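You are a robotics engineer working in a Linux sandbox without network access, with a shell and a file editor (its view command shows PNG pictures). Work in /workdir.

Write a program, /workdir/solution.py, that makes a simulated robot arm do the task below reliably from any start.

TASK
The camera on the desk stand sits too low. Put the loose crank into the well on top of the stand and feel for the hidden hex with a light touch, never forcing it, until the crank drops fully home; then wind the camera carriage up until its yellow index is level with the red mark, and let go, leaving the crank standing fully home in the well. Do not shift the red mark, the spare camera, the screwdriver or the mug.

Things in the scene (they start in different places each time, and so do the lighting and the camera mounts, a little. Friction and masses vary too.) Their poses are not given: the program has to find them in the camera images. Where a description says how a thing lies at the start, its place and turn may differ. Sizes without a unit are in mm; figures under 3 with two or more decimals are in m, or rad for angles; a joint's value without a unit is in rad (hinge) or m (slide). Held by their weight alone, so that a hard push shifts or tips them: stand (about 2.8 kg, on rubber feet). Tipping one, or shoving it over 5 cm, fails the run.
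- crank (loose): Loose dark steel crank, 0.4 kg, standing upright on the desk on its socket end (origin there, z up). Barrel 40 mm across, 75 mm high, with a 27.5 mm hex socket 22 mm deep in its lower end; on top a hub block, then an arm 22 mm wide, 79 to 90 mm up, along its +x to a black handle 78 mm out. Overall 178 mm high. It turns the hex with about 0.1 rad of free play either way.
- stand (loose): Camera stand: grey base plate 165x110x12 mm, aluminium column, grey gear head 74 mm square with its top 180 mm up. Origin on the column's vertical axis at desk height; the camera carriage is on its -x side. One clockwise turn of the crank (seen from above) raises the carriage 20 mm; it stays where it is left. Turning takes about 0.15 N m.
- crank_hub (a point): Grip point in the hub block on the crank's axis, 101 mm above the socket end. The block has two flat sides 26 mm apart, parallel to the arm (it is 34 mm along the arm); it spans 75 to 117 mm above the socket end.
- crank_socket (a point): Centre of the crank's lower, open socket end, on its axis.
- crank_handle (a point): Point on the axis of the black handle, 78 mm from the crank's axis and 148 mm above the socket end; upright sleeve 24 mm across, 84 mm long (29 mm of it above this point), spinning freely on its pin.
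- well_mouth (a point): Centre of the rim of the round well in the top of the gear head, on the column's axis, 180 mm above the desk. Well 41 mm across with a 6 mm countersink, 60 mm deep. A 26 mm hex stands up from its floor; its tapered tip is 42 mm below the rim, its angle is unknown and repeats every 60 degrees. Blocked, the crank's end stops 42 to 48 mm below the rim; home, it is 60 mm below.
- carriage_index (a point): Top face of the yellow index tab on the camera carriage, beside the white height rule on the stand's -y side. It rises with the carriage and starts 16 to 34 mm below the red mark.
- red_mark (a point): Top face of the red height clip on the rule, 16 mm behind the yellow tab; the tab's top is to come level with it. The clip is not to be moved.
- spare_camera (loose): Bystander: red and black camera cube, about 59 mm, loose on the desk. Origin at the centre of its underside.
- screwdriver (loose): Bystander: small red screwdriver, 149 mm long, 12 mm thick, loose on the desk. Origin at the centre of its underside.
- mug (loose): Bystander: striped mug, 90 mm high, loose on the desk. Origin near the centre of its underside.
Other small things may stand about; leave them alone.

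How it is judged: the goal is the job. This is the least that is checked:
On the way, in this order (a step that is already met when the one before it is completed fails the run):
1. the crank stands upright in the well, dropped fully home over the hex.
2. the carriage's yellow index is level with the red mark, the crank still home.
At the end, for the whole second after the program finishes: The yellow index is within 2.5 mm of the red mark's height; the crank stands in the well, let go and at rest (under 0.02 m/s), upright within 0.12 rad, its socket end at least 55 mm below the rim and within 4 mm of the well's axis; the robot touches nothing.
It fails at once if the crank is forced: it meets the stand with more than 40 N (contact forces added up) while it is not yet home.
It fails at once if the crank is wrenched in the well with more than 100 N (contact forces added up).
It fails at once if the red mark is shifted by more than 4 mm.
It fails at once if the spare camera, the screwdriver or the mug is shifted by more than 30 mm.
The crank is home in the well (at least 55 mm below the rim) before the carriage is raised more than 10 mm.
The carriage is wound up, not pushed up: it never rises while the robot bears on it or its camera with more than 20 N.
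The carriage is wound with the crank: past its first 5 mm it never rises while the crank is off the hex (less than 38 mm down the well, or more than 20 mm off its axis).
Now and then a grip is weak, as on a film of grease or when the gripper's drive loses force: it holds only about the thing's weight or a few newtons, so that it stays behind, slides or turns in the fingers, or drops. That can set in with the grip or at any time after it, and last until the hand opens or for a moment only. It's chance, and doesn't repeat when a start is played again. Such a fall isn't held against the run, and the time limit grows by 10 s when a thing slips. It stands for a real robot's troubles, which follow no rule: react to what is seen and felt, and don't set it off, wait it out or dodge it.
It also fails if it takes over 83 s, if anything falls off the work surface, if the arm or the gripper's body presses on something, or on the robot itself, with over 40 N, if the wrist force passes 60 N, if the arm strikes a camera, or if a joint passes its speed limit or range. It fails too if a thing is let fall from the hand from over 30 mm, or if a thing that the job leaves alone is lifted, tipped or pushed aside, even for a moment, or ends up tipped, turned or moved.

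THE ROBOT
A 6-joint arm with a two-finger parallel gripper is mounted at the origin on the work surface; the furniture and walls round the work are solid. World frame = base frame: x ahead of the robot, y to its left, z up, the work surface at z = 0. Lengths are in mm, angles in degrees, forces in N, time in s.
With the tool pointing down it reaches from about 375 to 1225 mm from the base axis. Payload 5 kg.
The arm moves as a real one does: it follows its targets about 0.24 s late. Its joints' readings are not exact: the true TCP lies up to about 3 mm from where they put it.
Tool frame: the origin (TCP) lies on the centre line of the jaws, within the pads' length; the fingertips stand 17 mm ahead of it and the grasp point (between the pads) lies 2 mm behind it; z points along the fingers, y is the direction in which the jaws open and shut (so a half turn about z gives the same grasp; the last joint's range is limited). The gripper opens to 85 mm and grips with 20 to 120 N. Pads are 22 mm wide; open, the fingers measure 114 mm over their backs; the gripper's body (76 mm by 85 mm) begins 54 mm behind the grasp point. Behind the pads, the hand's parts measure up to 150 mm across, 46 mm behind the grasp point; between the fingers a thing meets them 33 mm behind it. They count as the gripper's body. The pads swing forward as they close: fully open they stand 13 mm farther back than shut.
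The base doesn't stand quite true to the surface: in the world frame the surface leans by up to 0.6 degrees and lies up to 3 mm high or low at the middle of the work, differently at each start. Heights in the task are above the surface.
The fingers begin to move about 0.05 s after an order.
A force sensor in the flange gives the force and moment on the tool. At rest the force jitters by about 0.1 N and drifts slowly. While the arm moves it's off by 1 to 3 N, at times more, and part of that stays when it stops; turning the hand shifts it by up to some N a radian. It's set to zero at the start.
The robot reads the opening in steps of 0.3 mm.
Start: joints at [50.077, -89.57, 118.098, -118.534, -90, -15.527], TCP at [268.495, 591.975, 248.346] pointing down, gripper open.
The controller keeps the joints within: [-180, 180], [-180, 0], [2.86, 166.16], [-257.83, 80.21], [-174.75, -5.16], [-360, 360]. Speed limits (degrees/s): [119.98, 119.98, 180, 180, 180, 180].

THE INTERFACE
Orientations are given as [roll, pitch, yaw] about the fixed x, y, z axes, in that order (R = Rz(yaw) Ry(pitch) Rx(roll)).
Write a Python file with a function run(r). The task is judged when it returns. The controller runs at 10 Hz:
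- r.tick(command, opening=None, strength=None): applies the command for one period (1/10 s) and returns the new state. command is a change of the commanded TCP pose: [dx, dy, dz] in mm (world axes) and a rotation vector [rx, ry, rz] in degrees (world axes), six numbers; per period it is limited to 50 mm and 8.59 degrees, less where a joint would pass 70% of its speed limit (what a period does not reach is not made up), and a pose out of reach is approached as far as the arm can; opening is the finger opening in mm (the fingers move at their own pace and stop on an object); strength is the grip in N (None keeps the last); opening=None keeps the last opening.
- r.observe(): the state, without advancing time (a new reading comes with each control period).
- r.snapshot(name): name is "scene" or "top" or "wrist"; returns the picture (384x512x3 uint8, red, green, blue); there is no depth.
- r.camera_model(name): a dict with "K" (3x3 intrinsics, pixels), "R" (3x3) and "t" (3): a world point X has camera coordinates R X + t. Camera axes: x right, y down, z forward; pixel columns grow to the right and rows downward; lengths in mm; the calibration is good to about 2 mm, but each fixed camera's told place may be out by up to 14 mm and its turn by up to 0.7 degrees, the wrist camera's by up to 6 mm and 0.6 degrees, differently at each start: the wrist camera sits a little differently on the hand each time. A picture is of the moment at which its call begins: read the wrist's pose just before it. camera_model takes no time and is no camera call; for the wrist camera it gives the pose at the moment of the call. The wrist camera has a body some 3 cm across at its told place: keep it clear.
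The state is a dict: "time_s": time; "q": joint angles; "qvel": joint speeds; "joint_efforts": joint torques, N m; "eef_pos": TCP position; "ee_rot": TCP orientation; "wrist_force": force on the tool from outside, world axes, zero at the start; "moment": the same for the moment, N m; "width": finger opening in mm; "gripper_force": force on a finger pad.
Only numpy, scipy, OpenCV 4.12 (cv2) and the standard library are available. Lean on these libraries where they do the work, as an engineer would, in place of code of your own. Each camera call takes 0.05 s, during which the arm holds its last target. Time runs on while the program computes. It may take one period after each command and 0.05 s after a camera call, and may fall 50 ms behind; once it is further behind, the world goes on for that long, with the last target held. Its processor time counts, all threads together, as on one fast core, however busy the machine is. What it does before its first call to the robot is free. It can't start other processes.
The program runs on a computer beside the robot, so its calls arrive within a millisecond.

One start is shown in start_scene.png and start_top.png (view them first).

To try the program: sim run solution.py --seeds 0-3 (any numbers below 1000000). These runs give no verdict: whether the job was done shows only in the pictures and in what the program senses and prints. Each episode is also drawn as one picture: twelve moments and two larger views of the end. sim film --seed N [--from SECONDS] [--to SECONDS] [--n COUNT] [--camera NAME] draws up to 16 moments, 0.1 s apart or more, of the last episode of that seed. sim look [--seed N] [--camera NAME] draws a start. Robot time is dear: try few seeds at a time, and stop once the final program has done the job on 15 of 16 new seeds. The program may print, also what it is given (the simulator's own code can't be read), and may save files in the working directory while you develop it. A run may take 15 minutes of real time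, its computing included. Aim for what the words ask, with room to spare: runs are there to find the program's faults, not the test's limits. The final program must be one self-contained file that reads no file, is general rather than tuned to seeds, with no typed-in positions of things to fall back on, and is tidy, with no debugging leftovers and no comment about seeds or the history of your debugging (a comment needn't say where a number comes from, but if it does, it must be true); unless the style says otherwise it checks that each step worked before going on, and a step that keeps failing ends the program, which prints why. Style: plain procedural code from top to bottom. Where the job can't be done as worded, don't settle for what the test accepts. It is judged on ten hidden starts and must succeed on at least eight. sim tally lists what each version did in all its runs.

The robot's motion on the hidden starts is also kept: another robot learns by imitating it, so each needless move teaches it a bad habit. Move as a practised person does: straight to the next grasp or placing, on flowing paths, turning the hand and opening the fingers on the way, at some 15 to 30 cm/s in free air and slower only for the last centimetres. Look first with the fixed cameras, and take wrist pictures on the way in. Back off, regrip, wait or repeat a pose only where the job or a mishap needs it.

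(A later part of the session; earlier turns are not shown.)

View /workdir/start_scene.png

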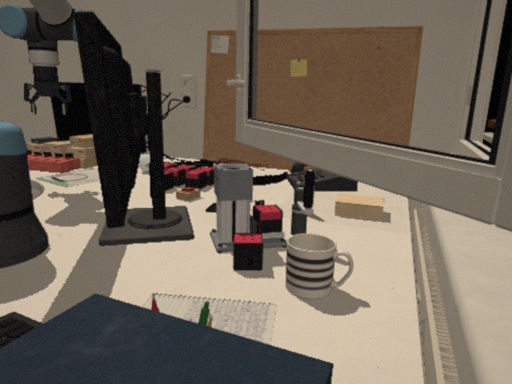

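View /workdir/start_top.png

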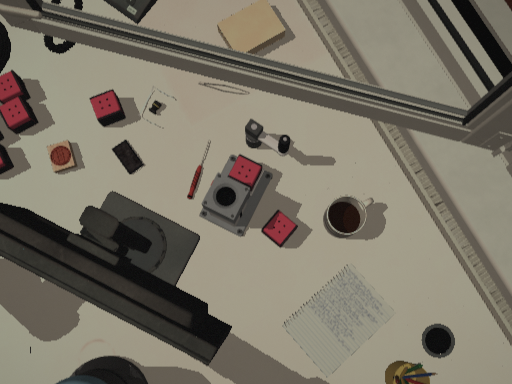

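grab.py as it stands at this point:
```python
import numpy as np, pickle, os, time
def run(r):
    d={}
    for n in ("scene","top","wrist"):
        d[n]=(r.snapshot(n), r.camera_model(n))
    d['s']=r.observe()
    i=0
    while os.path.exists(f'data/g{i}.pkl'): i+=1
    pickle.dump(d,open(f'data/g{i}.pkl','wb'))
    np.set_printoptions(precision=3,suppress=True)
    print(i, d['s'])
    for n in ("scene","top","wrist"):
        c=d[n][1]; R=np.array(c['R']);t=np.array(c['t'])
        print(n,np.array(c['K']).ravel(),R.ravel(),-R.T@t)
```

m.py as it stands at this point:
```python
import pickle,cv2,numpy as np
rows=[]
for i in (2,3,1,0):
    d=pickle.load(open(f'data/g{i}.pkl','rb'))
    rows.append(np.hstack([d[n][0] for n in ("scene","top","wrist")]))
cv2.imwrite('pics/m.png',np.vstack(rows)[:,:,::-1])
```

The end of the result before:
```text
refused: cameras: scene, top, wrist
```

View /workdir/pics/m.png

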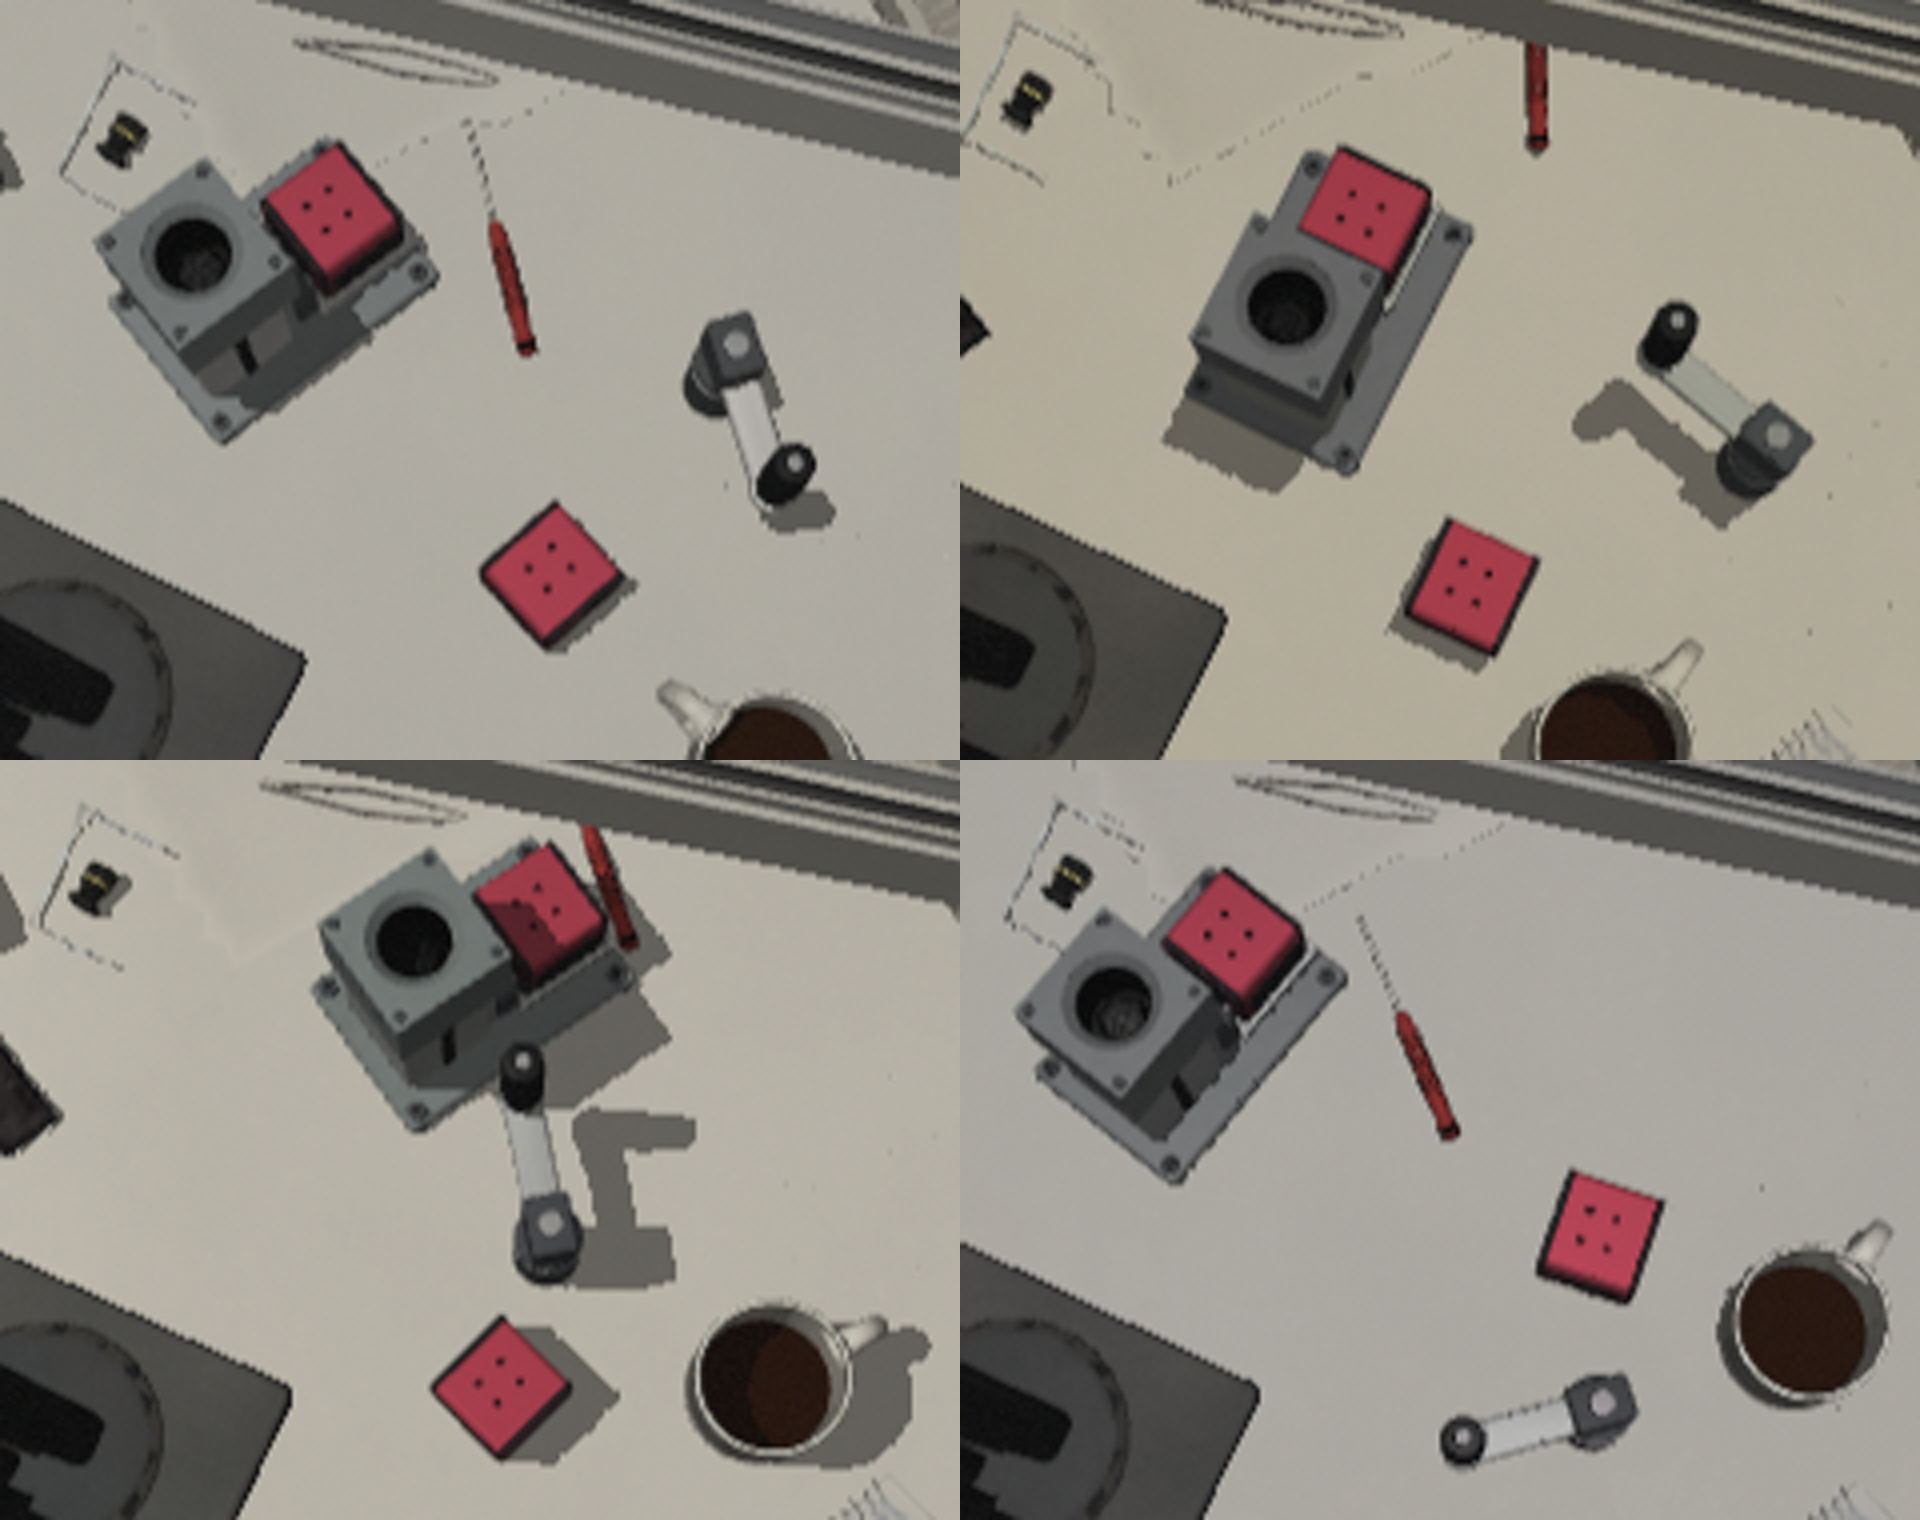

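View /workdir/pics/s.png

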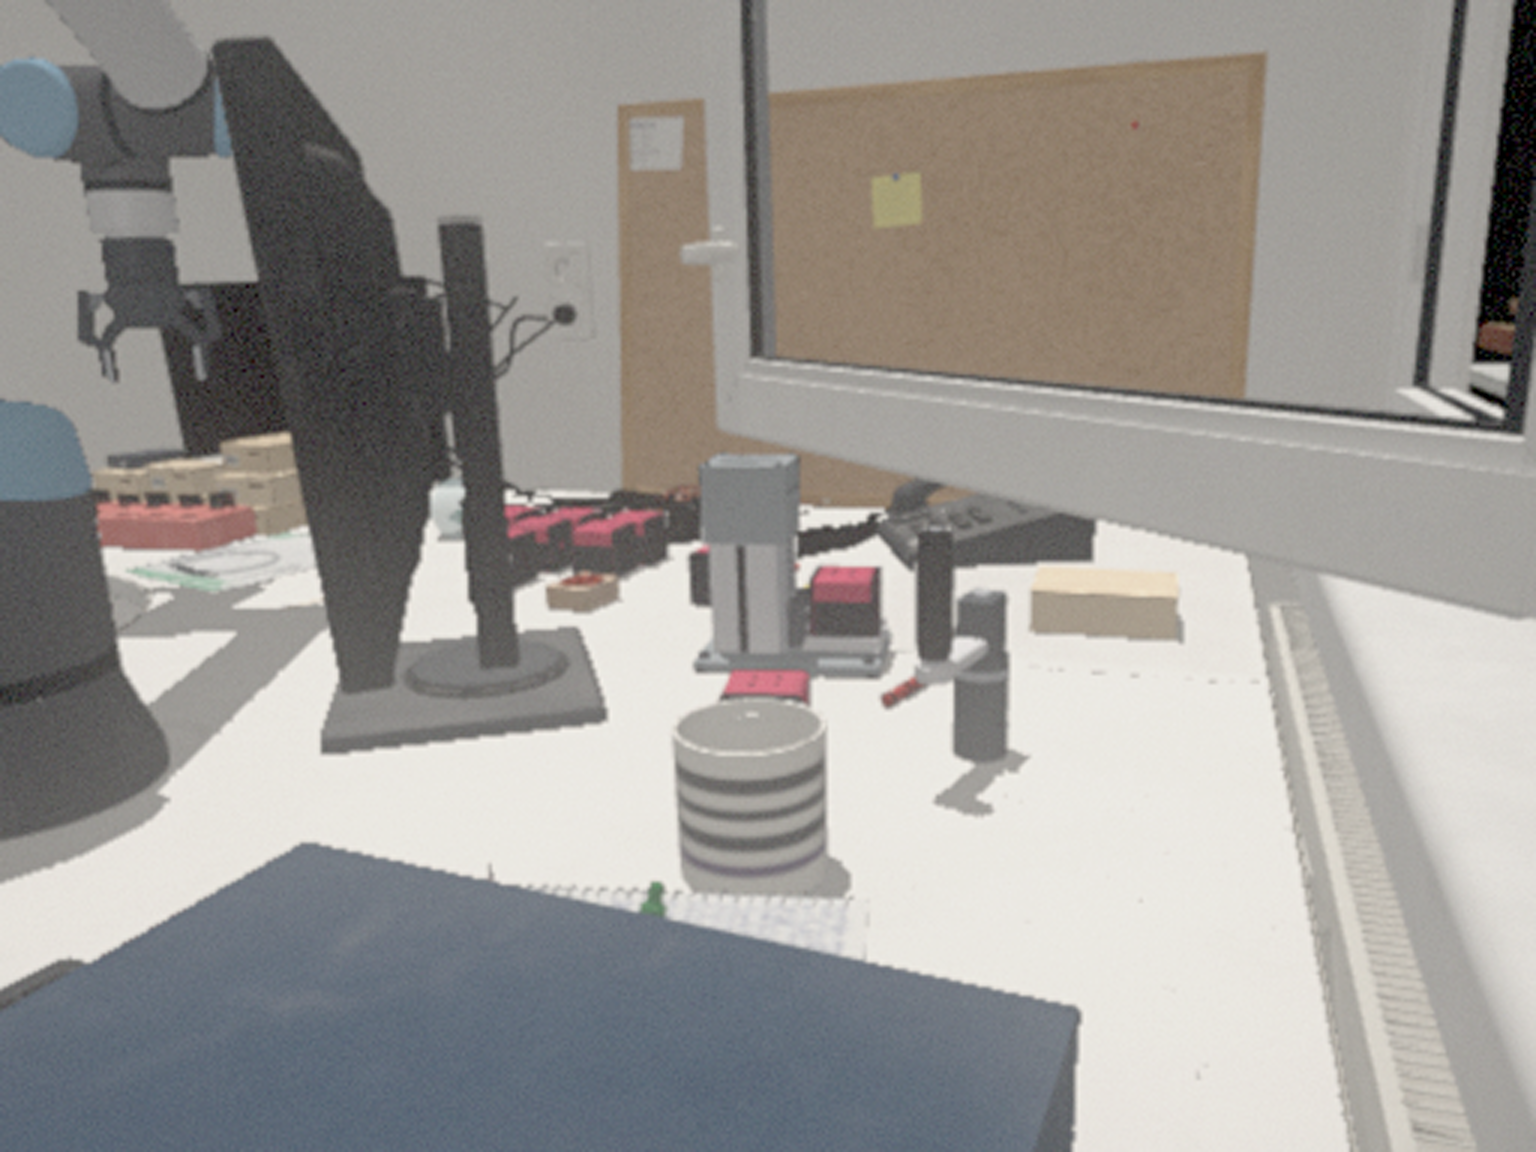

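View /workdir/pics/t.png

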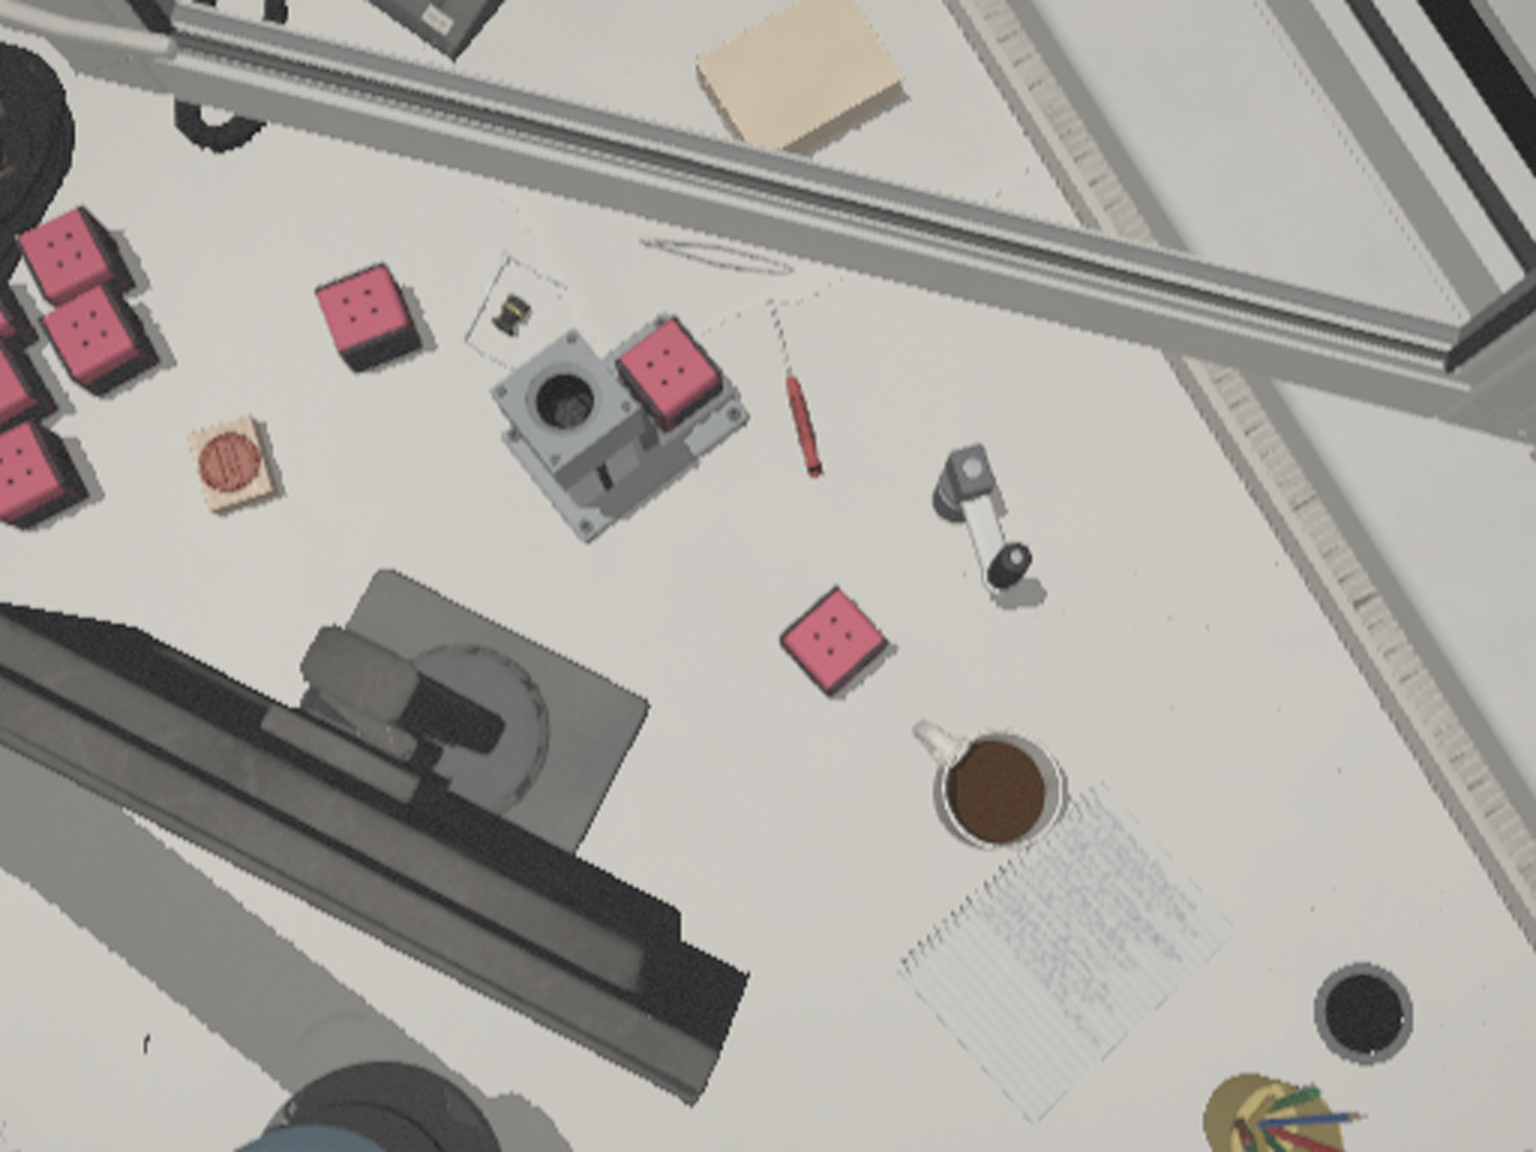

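```bash
cd /workdir; cat > geo.py <<'E'
import pickle,cv2,numpy as np
np.set_printoptions(precision=1,suppress=True)
def ray(c,u,v):
    R=np.array(c['R']);t=np.array(c['t']);K=np.array(c['K'])
    d=R.T@np.linalg.solve(K,[u,v,1]);return -R.T@t,d/np.linalg.norm(d)
def tri(rs):
    A=sum(np.eye(3)-np.outer(d,d) for o,d in rs);b=sum((np.eye(3)-np.outer(d,d))@o for o,d in rs)
    p=np.linalg.solve(A,b);return p,[np.linalg.norm(np.cross(p-o,d)) for o,d in rs]
def onz(c,u,v,z):
    o,d=ray(c,u,v);return o+d*(z-o[2])/d[2]
def fk(q,P=(180.7,-612.7,-571.55,174.15,119.85,116.55)):
    d=[P[0],0,0,P[3],P[4],P[5]];a=[0,P[1],P[2],0,0,0];al=[90,0,0,90,-90,0]
    T=np.diag([-1.,-1,1,1]);out=[]
    for i in range(6):
        c,s=np.cos(np.radians(q[i])),np.sin(np.radians(q[i]));ca,sa=np.cos(np.radians(al[i])),np.sin(np.radians(al[i]))
        T=T@np.array([[c,-s*ca,s*sa,a[i]*c],[s,c*ca,-c*sa,a[i]*s],[0,sa,ca,d[i]],[0,0,0,1]]);out.append(T)
    return out
if __name__=='__main__':
    d=pickle.load(open('data/g2.pkl','rb'));S=d['scene'][1];T=d['top'][1]
    def t3(n,s,t): print(n,*tri([ray(S,s[0]/3,s[1]/3),ray(T,t[0]/3,t[1]/3)]))
    t3('mon top front',(215,45),(697,1105));t3('mon top back',(272,38),(716,1050))
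    t3('mon bot back',(395,685),(748,975))
    t3('post',(460,220),(360,675))
    t3('base corner',(605,710),(648,705))
    t3('well',(752,460),(565,400))
    t3('hub',(982,595),(972,467))
    t3('sash bot far',(720,430),(80,75))
    t3('sash bot near',(1525,615),(1440,418))
    t3('glass near',(1510,430),(1450,365))
    t3('glass far',(765,358),(178,45))
    for z in (490,500,520): print(onz(T,0,745/3,z),onz(T,0,680/3,z),onz(T,697/3,1105/3,z),onz(T,716/3,1050/3,z))
    for z in (140,160,180): print(onz(T,80/3,75/3,z),onz(T,800/3,270/3,z),onz(T,1440/3,418/3,z))
    for x in fk(d['s']['q']):print(x[:3,3])
    print(x)
    from scipy.spatial.transform import Rotation as Ro
    Rt=Ro.from_euler('xyz',d['s']['ee_rot'],degrees=True).as_matrix();c=d['wrist'][1];R=np.array(c['R']);o=-R.T@np.array(c['t'])
    np.set_printoptions(precision=3)
    print(Rt,Rt.T@(o-d['s']['eef_pos']),Rt.T@R.T)
E
python3 geo.py
```

```text
mon top front [ 128.5 -252.7  472.2] [np.float64(0.7700883315533558), np.float64(0.7700883315533265)]
mon top back [ 155.4 -262.2  476.6] [np.float64(0.99448217389563), np.float64(0.9944821738956732)]
mon bot back [ 171.7 -271.5  111.6] [np.float64(1.028247624301094), np.float64(1.0282476243011307)]
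post [353.3 -60.8 399.3] [np.float64(1.095071157187687), np.float64(1.095071157187724)]
base corner [ 366.6 -193.7   22.8] [np.float64(0.7005270920637829), np.float64(0.7005270920637557)]
well [ 563.9 -148.2  191.1] [np.float64(2.1738015595855744), np.float64(2.1738015595857183)]
hub [ 529.9 -434.3  122.4] [np.float64(1.76657961834894), np.float64(1.76657961834887)]
sash bot far [811.5 208.6 170.5] [np.float64(1.936237734668099), np.float64(1.936237734668309)]
sash bot near [ 555.1 -760.1  160.9] [np.float64(1.9013664155693386), np.float64(1.9013664155690135)]
glass near [ 570.1 -738.4  250.1] [np.float64(3.7349590807389954), np.float64(3.7349590807389323)]
glass far [796.1 105.1 260.3] [np.float64(6.225889025966732), np.float64(6.225889025967042)]
[308.4 100.1 490. ] [341.4 102.2 490. ] [ 131.5 -253.7  490. ] [ 157.6 -263.   490. ]
[307.8  95.8 500. ] [340.5  98.  500. ] [ 132.8 -254.2  500. ] [ 158.6 -263.4  500. ]
[306.6  87.3 520. ] [338.5  89.5 520. ] [ 135.3 -255.2  520. ] [ 160.6 -264.1  520. ]
[823.5 222.  140. ] [ 671.2 -309.5  140. ] [ 559.3 -765.9  140. ]
[814.6 213.9 160. ] [ 664.6 -309.3  160. ] [ 554.5 -758.6  160. ]
[805.7 205.9 180. ] [ 658.1 -309.2  180. ] [ 549.7 -751.3  180. ]
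[  0.    0.  180.7]
[  2.9   3.5 793.4]
[325.2 388.6 520.4]
[191.7 500.4 520.4]
[268.6 592.3 520.4]
[268.6 592.3 403.9]
[[  0.9  -0.4   0.  268.6]
 [ -0.4  -0.9   0.  592.3]
 [  0.   -0.   -1.  403.9]
 [  0.    0.    0.    1. ]]
[[ 0.413  0.911  0.   ]
 [ 0.911 -0.413  0.   ]
 [ 0.     0.    -1.   ]] [  72.792  -19.405 -126.605] [[-0.    -0.957 -0.29 ]
 [ 1.    -0.    -0.   ]
 [ 0.    -0.29   0.957]]
```

```bash
cd /workdir; cat > grab.py <<'E'
import numpy as np, pickle
def run(r):
    d={}
    for n in ("scene","top"):
        d[n]=(r.snapshot(n), r.camera_model(n))
    k='%d'%abs(d['top'][1]['t'][0]*1000+d['top'][1]['t'][1]*77)
    pickle.dump(d,open(f'data/k{k}.pkl','wb'))
    print('KEY',k)
E
cd data; mv g2.pkl s0.pkl; mv g3.pkl s1.pkl; mv g1.pkl s2.pkl; mv g0.pkl s3.pkl; cd ..
sim run grab.py --seeds 4-23 | awk '/^seed/{s=$2; sub(":","",s)} /KEY/{print "mv data/k"$2".pkl data/s"s".pkl"}' | sh; ls data
cat > m.py <<'E'
import pickle,cv2,numpy as np
ims=[]
for i in range(24):
    d=pickle.load(open(f'data/s{i}.pkl','rb'))
    im=cv2.resize(d['top'][0][60:300,140:420],None,fx=1.5,fy=1.5,interpolation=cv2.INTER_CUBIC)
    cv2.putText(im,str(i),(5,25),0,0.8,(255,255,0),2);ims.append(im)
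cv2.imwrite('pics/m.png',np.vstack([np.hstack(ims[i:i+5]) for i in range(4,24,5)])[:,:,::-1])
E
python3 m.py
```

View /workdir/pics/m.png

```text
s0.pkl
s1.pkl
s10.pkl
s11.pkl
s12.pkl
s13.pkl
s14.pkl
s15.pkl
s16.pkl
s17.pkl
s18.pkl
s19.pkl
s2.pkl
s20.pkl
s21.pkl
s22.pkl
s23.pkl
s3.pkl
s4.pkl
s5.pkl
s6.pkl
s7.pkl
s8.pkl
s9.pkl
```

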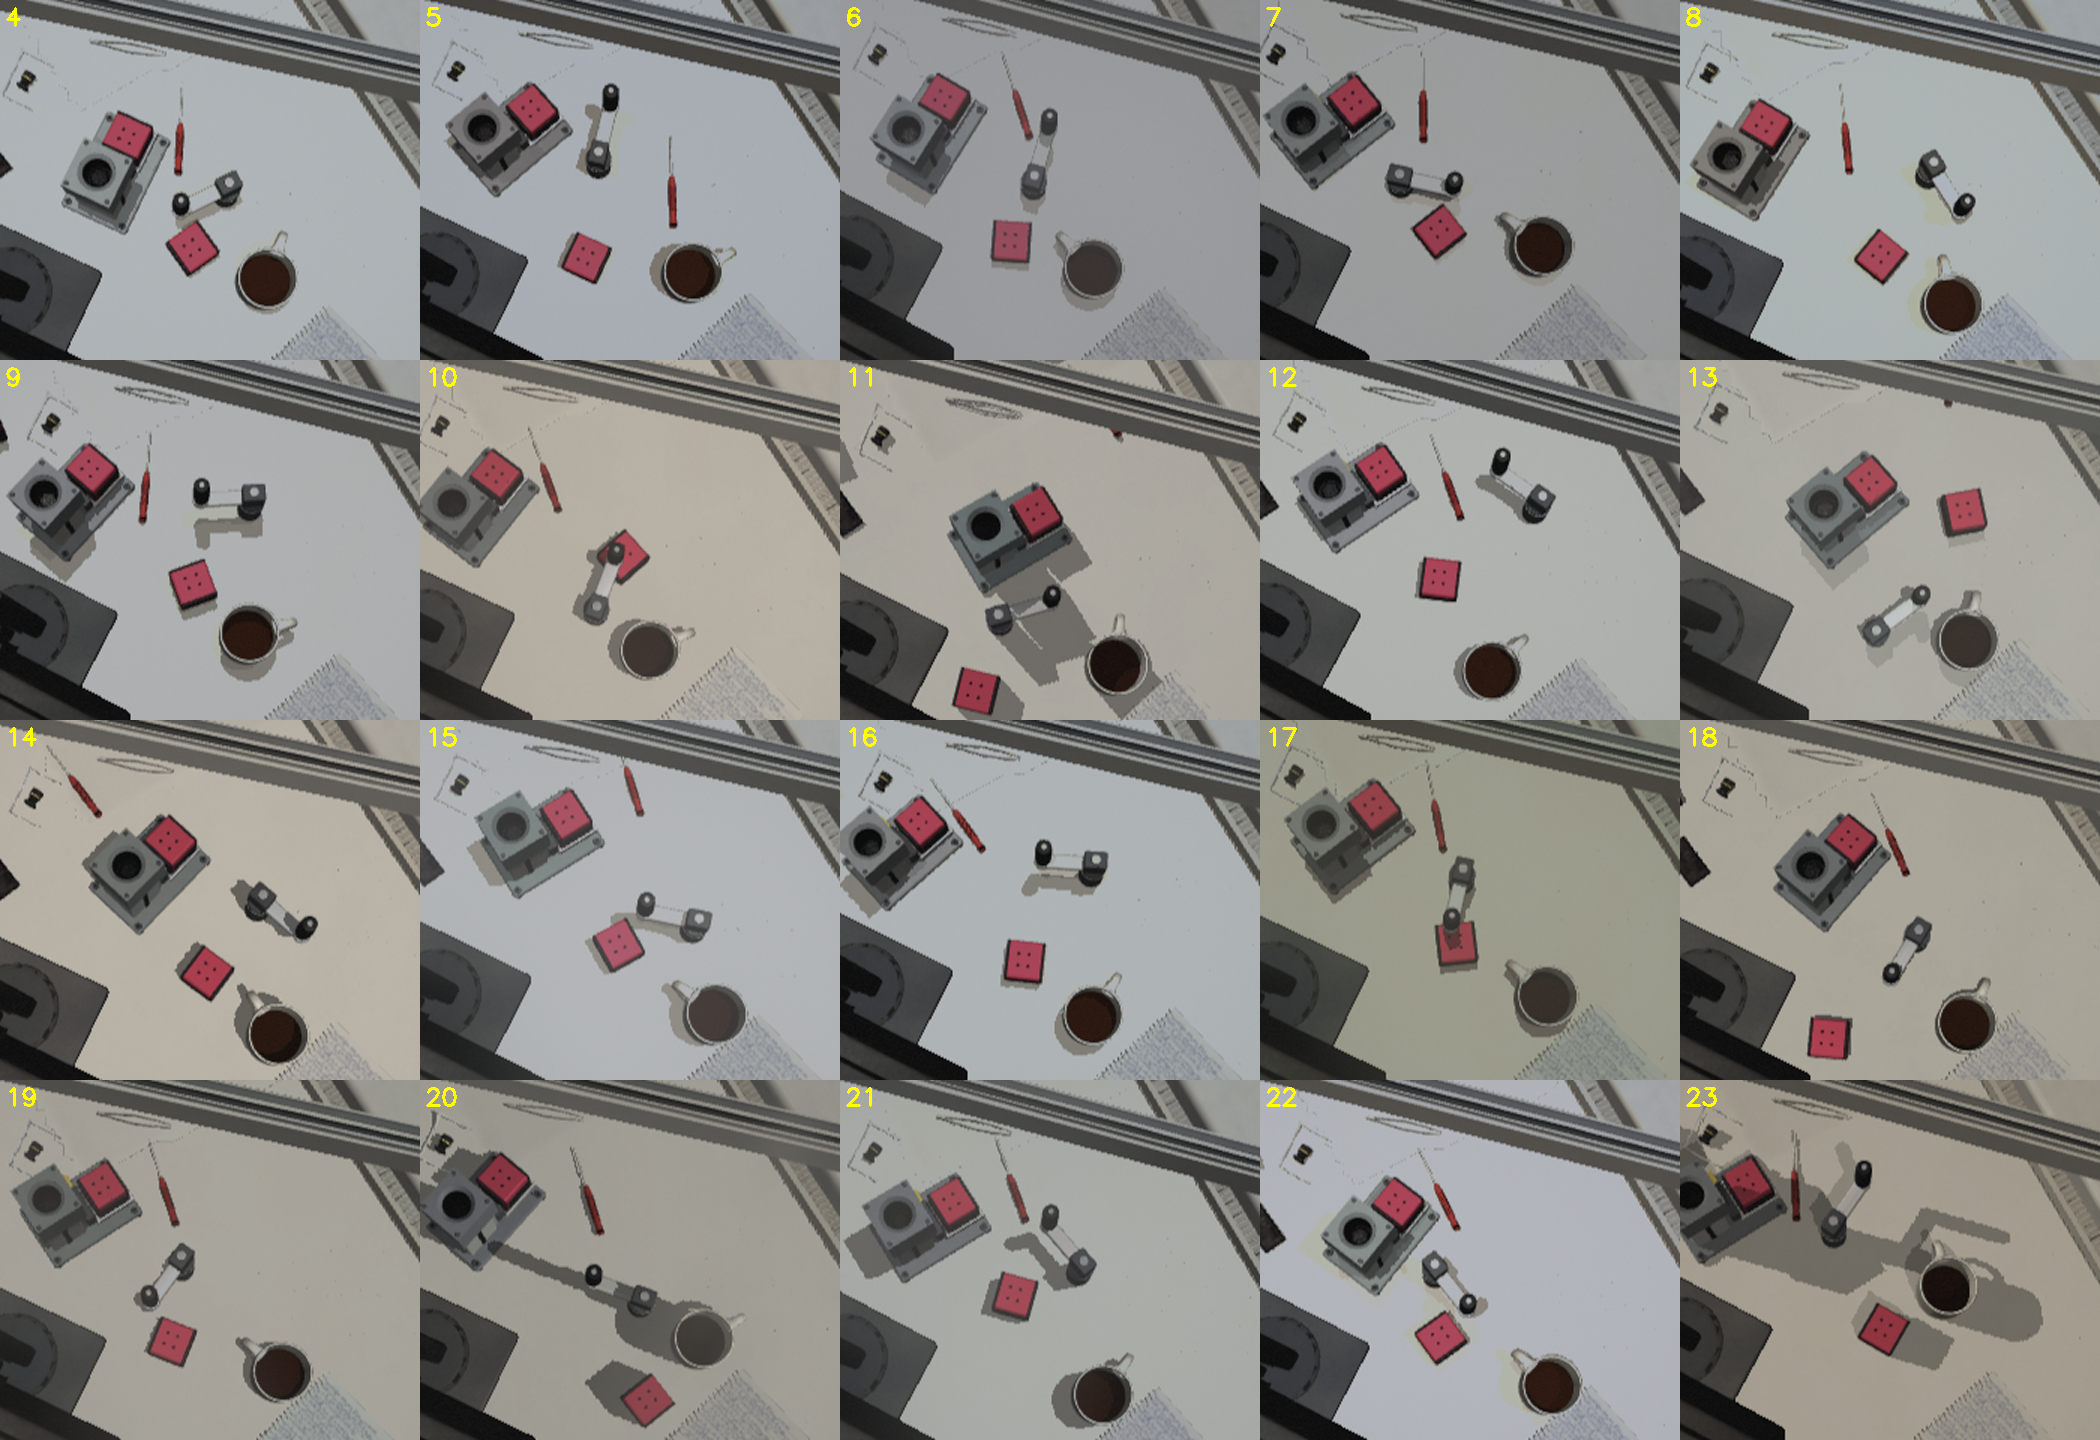

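```bash
cd /workdir; cat > top.py <<'E'
import numpy as np, cv2
def project(cam,p):
    q=(np.asarray(p,float)@cam['R'].T+cam['t'])@cam['K'].T
    return q[...,:2]/q[...,2:]
def plan_view(img,cam,z,corner,size,step):
    H=cam['K']@np.column_stack([cam['R'][:,0]*step,cam['R'][:,1]*step,cam['R']@[corner[0],corner[1],z]+cam['t']])
    return cv2.warpPerspective(img,H,size,flags=cv2.INTER_LINEAR|cv2.WARP_INVERSE_MAP,borderMode=cv2.BORDER_REPLICATE)
def loggrey(img): return np.log(img.astype(np.float32).mean(2)+12)
def sample(im,uv):
    uv=np.asarray(uv,np.float32); s=uv.shape[:-1]
    uv=uv.reshape(s[0],-1,2)
    return cv2.remap(im,uv,None,cv2.INTER_LINEAR,borderMode=cv2.BORDER_REPLICATE).reshape(s+im.shape[2:])
def ring(r,n):
    a=np.arange(n)*2*np.pi/n; return r*np.stack([np.cos(a),np.sin(a)],1)
def shifts(im,offs):
    return np.array([cv2.warpAffine(im,np.float32([[1,0,o[0]],[0,1,o[1]]]),im.shape[::-1],flags=cv2.INTER_LINEAR|cv2.WARP_INVERSE_MAP,borderMode=cv2.BORDER_REPLICATE) for o in offs])
def peaks(score,n):
    m=(score==cv2.dilate(score,np.ones((7,7))))&(score>0)
    v,u=np.nonzero(m);k=np.argsort(-score[v,u])[:n]
    return np.stack([u[k],v[k]],1),score[v[k],u[k]]
CORNER=np.array([200.,-750.]);SIZE=(280,420);STEP=2.
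def at(xy,z): return np.concatenate([xy,np.full(xy.shape[:-1]+(1,),z)],-1)
def find_stand(img,cam):
    g=loggrey(img);f=img.astype(np.float32)
    red=np.clip((f[...,0]-f[...,1])/(f[...,0]+20)*3,0,1)
    pv=plan_view(g,cam,180,CORNER,SIZE,STEP)
    d=shifts(pv,ring(31/STEP,12))-shifts(pv,ring(17/STEP,12))
    uv,s=peaks(d.mean(0)-d.std(0),12)
    xy=CORNER+uv*STEP
    dirs=ring(1,180);side=dirs[:,::-1]*[-1,1]
    grid=np.array([(a,b) for a in(-85,-75,-65) for b in(-22,0,22)])
    pts=xy[:,None,None]+dirs[None,:,None]*grid[:,:1]+side[None,:,None]*grid[:,1:]
    rs=sample(red,project(cam,at(pts,80))).mean(2)
    tot=np.minimum(s,.3)*rs.max(1);k=tot.argmax()
    w=np.maximum(rs[k]-.7*rs[k].max(),0);v=w@dirs
    return xy[k],np.arctan2(v[1],v[0]),np.sort(tot)[::-1][:2]
def find_crank(img,cam):
    g=loggrey(img)
    def cap(z,r):
        pv=plan_view(g,cam,z,CORNER,SIZE,STEP);s=shifts(pv,ring(r/STEP,8))
        return pv-s.mean(0)-s.std(0)
    hub=cap(117,10.5);han=cv2.dilate(cap(178,8),np.ones((2,2)))
    uv,s=peaks(hub,25)
    dirs=ring(1,180)
    hs=sample(han,uv[:,None]+dirs*78/STEP+.5)
    xy=CORNER+uv*STEP
    arm=sample(g,project(cam,at(xy[:,None,None]+dirs[None,:,None]*np.array([[35],[42],[49]]),90))).min(2)
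    blk=sample(g,project(cam,at(xy[:,None]+ring(10.5,8),117))).mean(1)
    tot=np.minimum(np.minimum(hs,s[:,None]),arm-blk[:,None])+.2*hs
    k,a=np.unravel_index(tot.argmax(),tot.shape)
    return xy[k],a*np.pi/90,np.sort(tot.max(1))[::-1][:2]
if __name__=='__main__':
    import pickle,time
    np.set_printoptions(precision=2,suppress=True);ims=[]
    for i in range(24):
        img,cam=pickle.load(open(f'data/s{i}.pkl','rb'))['top'];cam={k:np.array(v) for k,v in cam.items()}
        t=time.process_time();w,y,s=find_stand(img,cam);h,a,c=find_crank(img,cam)
        sd=lambda p:(665+.266*(p[1]+309)-p[0])*.966
        print(i,w,round(np.degrees(y)),s,h,round(np.degrees(a)),c,'sash',round(sd(w)),round(sd(h)),'d',round(np.linalg.norm(w-h)),round(time.process_time()-t,3))
        im=cv2.resize(img,None,fx=2,fy=2)
        P=lambda p:tuple(int(x) for x in project(cam,p)*2+1)
        cv2.line(im,P([*w,180]),P([*(w-37*np.array([np.cos(y),np.sin(y)])),180]),(0,255,0))
        cv2.line(im,P([*h,117]),P([*(h+78*np.array([np.cos(a),np.sin(a)])),178]),(0,255,0))
        ims.append(im[170:510,280:680])
    cv2.imwrite('pics/m.png',np.vstack([np.hstack(ims[i:i+6]) for i in range(0,24,6)])[:,:,::-1])
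E
python3 top.py
```

View /workdir/pics/m.png

```text
0 [ 566. -144.] 125 [0.3  0.28] [ 530. -432.] 196 [0.82 0.28] sash 138 99 d 290 0.088
1 [ 496. -222.] 152 [0.3  0.06] [ 432. -480.] 48 [0.68 0.27] sash 186 181 d 266 0.054
2 [ 594. -274.] 123 [0.3 0.3] [ 450. -342.] 8 [0.79 0.49] sash 78 199 d 159 0.056
3 [ 550. -142.] 139 [0.3  0.19] [ 342. -398.] 106 [0.87 0.22] sash 154 289 d 330 0.055
4 [ 474. -200.] 152 [0.3  0.27] [ 466. -382.] 116 [0.91 0.25] sash 213 173 d 182 0.057
5 [ 530. -148.] 129 [0.3  0.27] [ 506. -310.] 346 [0.9  0.26] sash 172 153 d 164 0.054
6 [ 508. -156.] 150 [0.3  0.28] [ 458. -338.] 346 [0.7  0.22] sash 191 193 d 189 0.052
7 [ 524. -140.] 130 [0.3 0.3] [ 460. -272.] 256 [0.78 0.58] sash 180 208 d 147 0.053
8 [ 496. -136.] 145 [0.3  0.11] [ 492. -430.] 208 [0.98 0.24] sash 208 136 d 294 0.054
9 [526. -94.] 137 [0.3 0.3] [ 546. -394.] 94 [0.84 0.54] sash 190 93 d 301 0.049
10 [ 506. -118.] 140 [0.3  0.13] [ 360. -316.] 338 [0.61 0.27] sash 203 293 d 246 0.051
11 [ 470. -254.] 119 [0.3  0.23] [ 356. -272.] 286 [0.62 0.25] sash 203 308 d 115 0.053
12 [ 526. -146.] 126 [0.3  0.21] [ 530. -454.] 54 [0.93 0.37] sash 176 93 d 308 0.049
13 [ 500. -244.] 128 [0.3  0.18] [ 328. -312.] 306 [0.76 0.22] sash 176 325 d 185 0.05
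14 [ 510. -220.] 136 [0.3 0.2] [ 434. -474.] 64 [0.54 0.45] sash 173 181 d 265 0.049
15 [ 554. -176.] 121 [0.3  0.16] [ 432. -436.] 78 [0.69 0.51] sash 141 192 d 287 0.05
16 [518. -96.] 130 [0.3 0.3] [ 506. -422.] 86 [0.9  0.71] sash 197 125 d 326 0.052
17 [ 532. -136.] 127 [0.3  0.26] [ 480. -330.] 166 [0.7  0.22] sash 173 173 d 201 0.053
18 [ 500. -220.] 139 [0.3  0.17] [ 418. -372.] 148 [0.81 0.26] sash 182 222 d 173 0.056
19 [ 552. -110.] 122 [0.3  0.19] [ 480. -298.] 146 [0.72 0.24] sash 160 182 d 201 0.054
20 [ 526. -132.] 136 [0.3  0.13] [ 438. -324.] 238 [0.47 0.42] sash 180 215 d 211 0.056
21 [ 544. -132.] 122 [0.3  0.18] [ 494. -400.] 40 [0.56 0.35] sash 162 142 d 273 0.055
22 [ 506. -190.] 140 [0.3  0.25] [ 470. -300.] 218 [0.91 0.25] sash 184 191 d 116 0.055
23 [530. -92.] 122 [0.3  0.26] [ 512. -294.] 326 [0.84 0.22] sash 186 152 d 203 0.051
```

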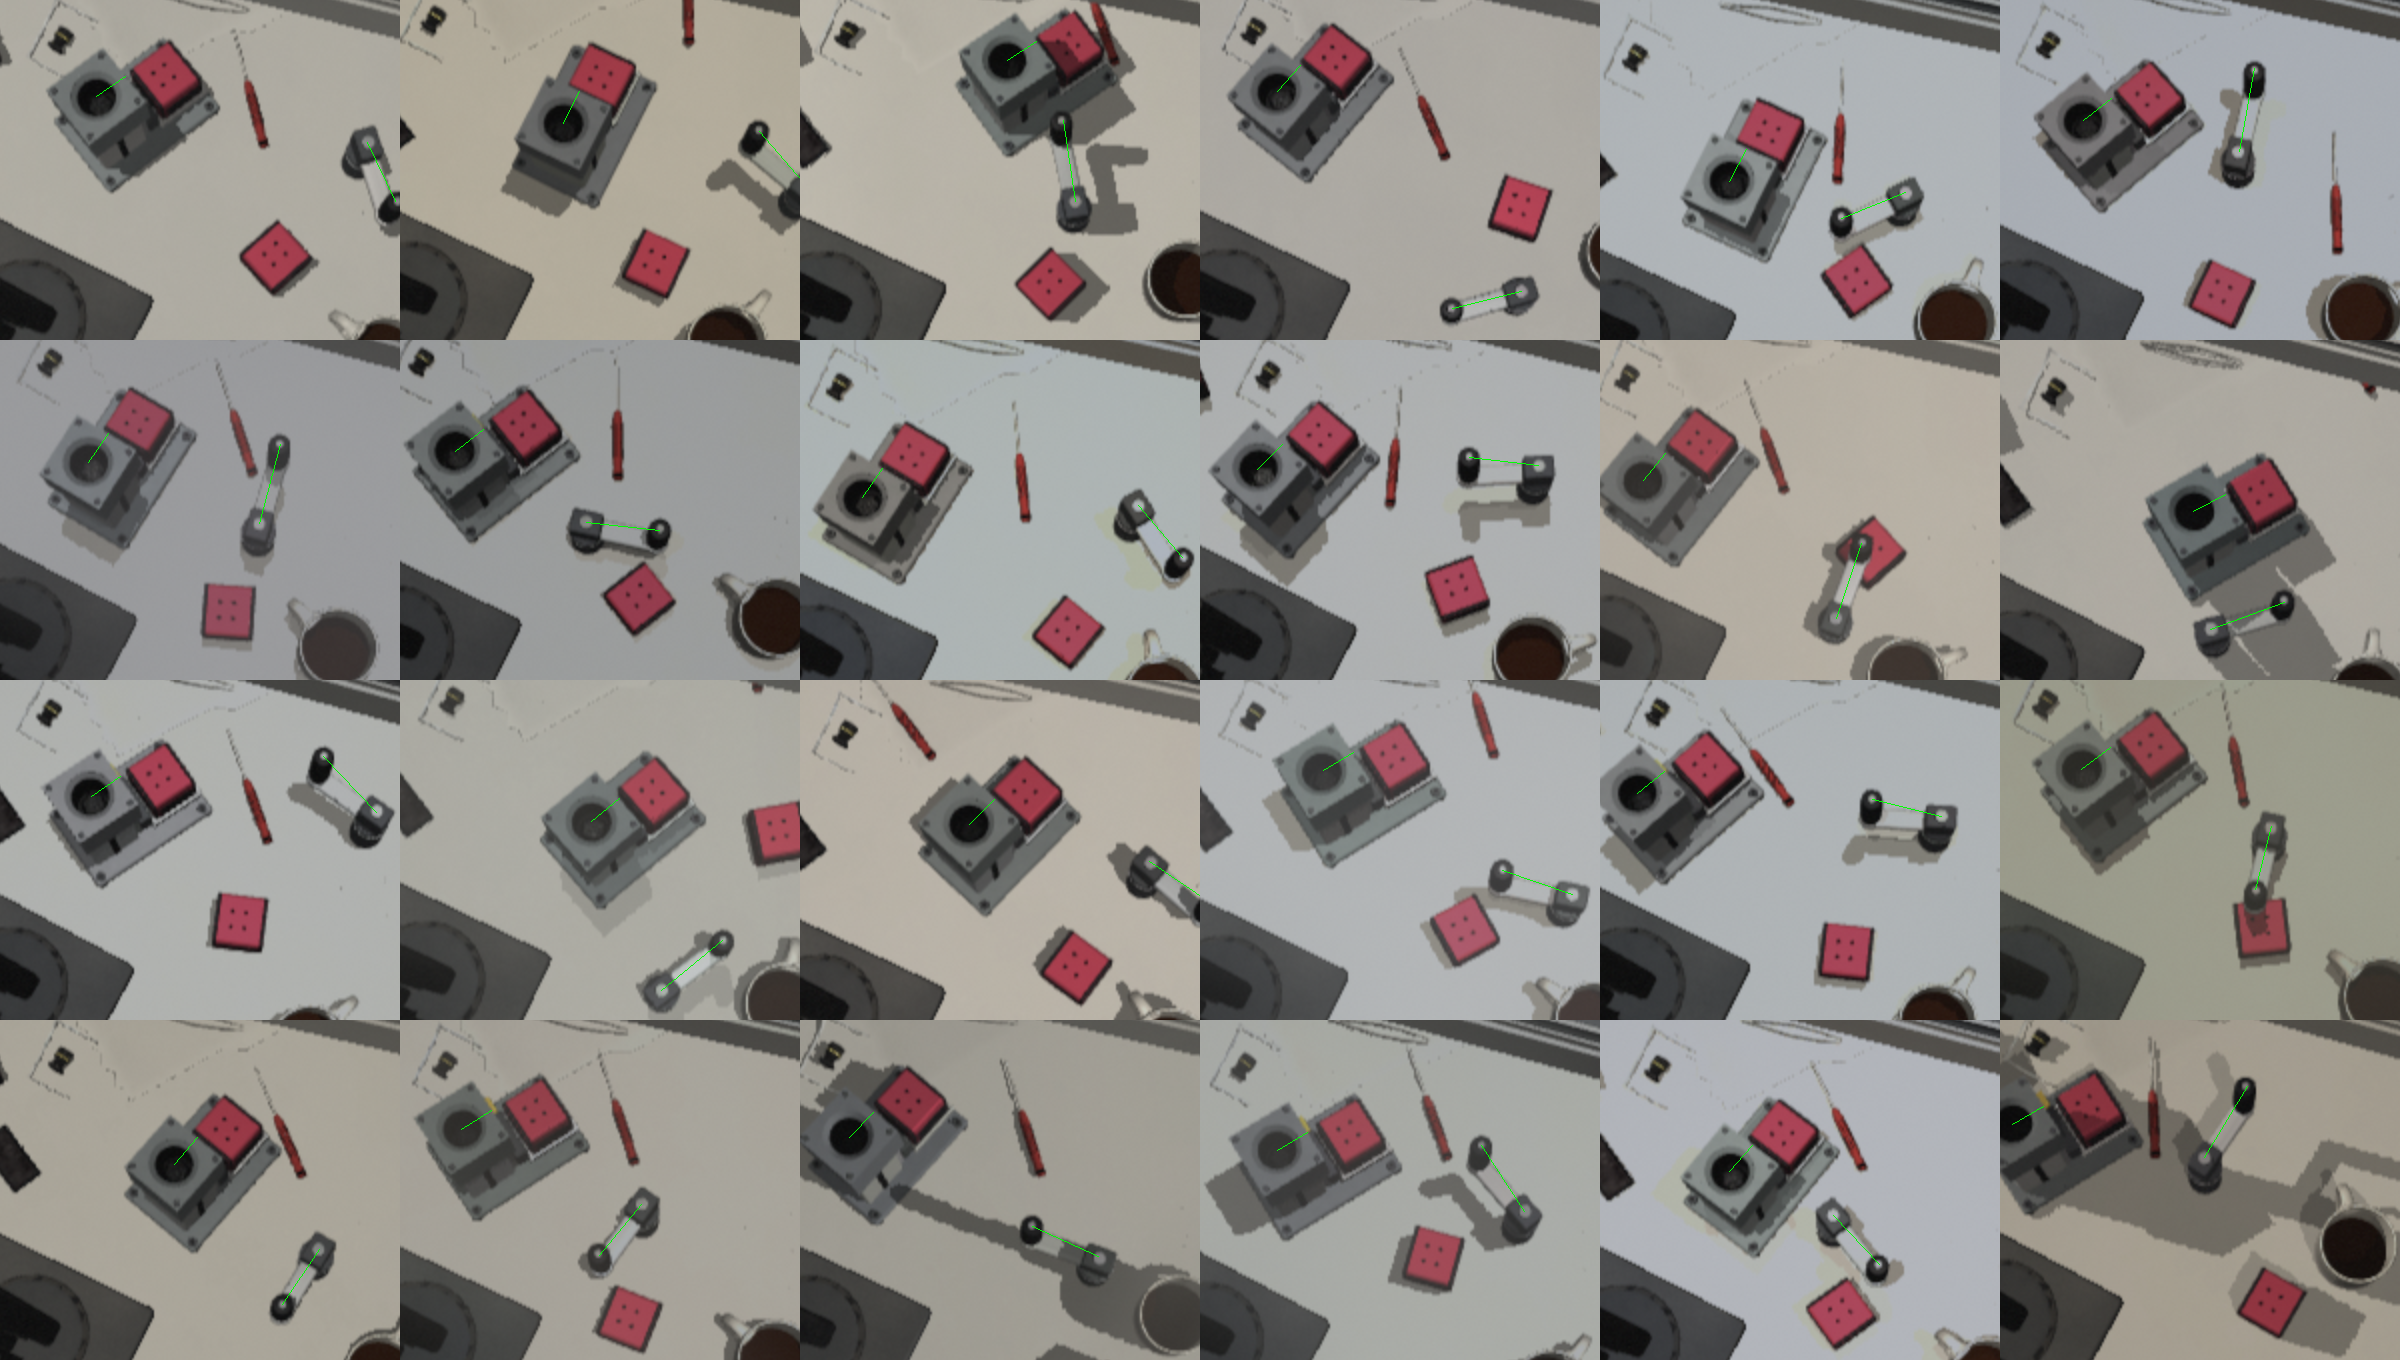

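```bash
cd /workdir; cat > obst.py <<'E'
from geo import *
D=[pickle.load(open(f'data/s{i}.pkl','rb')) for i in range(24)]
def track(n,p,guess):
    ref=cv2.cvtColor(D[0][n][0],cv2.COLOR_RGB2GRAY);out=[]
    tp=cv2.getRectSubPix(ref,(15,15),p)
    c0=D[0][n][1]
    def pr(c): q=np.array(c['K'])@(np.array(c['R'])@guess+c['t']);return q[:2]/q[2]
    for d in D:
        g=cv2.cvtColor(d[n][0],cv2.COLOR_RGB2GRAY);c=np.array(p)+pr(d[n][1])-pr(c0)
        w=cv2.getRectSubPix(g,(45,45),tuple(c));m=cv2.matchTemplate(w,tp,cv2.TM_CCOEFF_NORMED);_,s,_,l=cv2.minMaxLoc(m)
        if s>.85: out.append(ray(d[n][1],*(c+np.array(l)-15)))
    return out
def t3(n,s,t):
    s=((s[0]-1)/3,(s[1]-1)/3);t=((t[0]-1)/3,(t[1]-1)/3)
    g,_=tri([ray(D[0]['scene'][1],*s),ray(D[0]['top'][1],*t)])
    a,b=track('scene',s,g),track('top',t,g);p,e=tri(a+b);print(n,g,p,len(a),len(b),np.mean(e).round(1),'n,t',(p[:2]@[.894,-.447]).round(),(p[:2]@[.447,.894]).round())
t3('mon top front',(215,45),(697,1105));t3('mon top back',(272,38),(716,1050))
t3('mon bot back',(395,685),(748,975))
t3('post',(460,220),(360,675))
t3('base corner',(605,710),(648,705))
t3('sash bot far',(720,430),(80,75))
t3('sash bot near',(1525,615),(1440,418))
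t3('glass near',(1510,430),(1450,365))
t3('glass far',(765,358),(178,45))
E
python3 obst.py
```

```text
mon top front [ 128.7 -252.1  472.8] [ 120.3 -250.   459.8] 17 24 9.1 n,t 219.0 -170.0
mon top back [ 155.5 -261.6  477.2] [ 149.6 -262.8  462.3] 21 24 12.0 n,t 251.0 -168.0
mon bot back [ 172.  -270.6  112. ] [ 165.7 -269.3  102.2] 24 24 9.7 n,t 269.0 -167.0
post [353.4 -60.2 400.1] [343.7 -55.2 384.5] 24 14 9.8 n,t 332.0 104.0
base corner [ 366.9 -192.7   23.4] [ 359.7 -190.8   14.7] 22 24 10.2 n,t 407.0 -10.0
sash bot far [811.2 209.2 171.8] [801.9 216.3 160.9] 19 23 11.3 n,t 620.0 552.0
sash bot near [ 555.8 -759.4  161.2] [ 550.6 -760.9  158.1] 24 24 14.9 n,t 832.0 -434.0
glass near [ 570.7 -737.7  250.5] [ 565.3 -729.7  246.6] 8 24 11.0 n,t 832.0 -400.0
glass far [795.8 105.6 261.6] [787.6 115.8 249.3] 23 23 11.9 n,t 652.0 456.0
```

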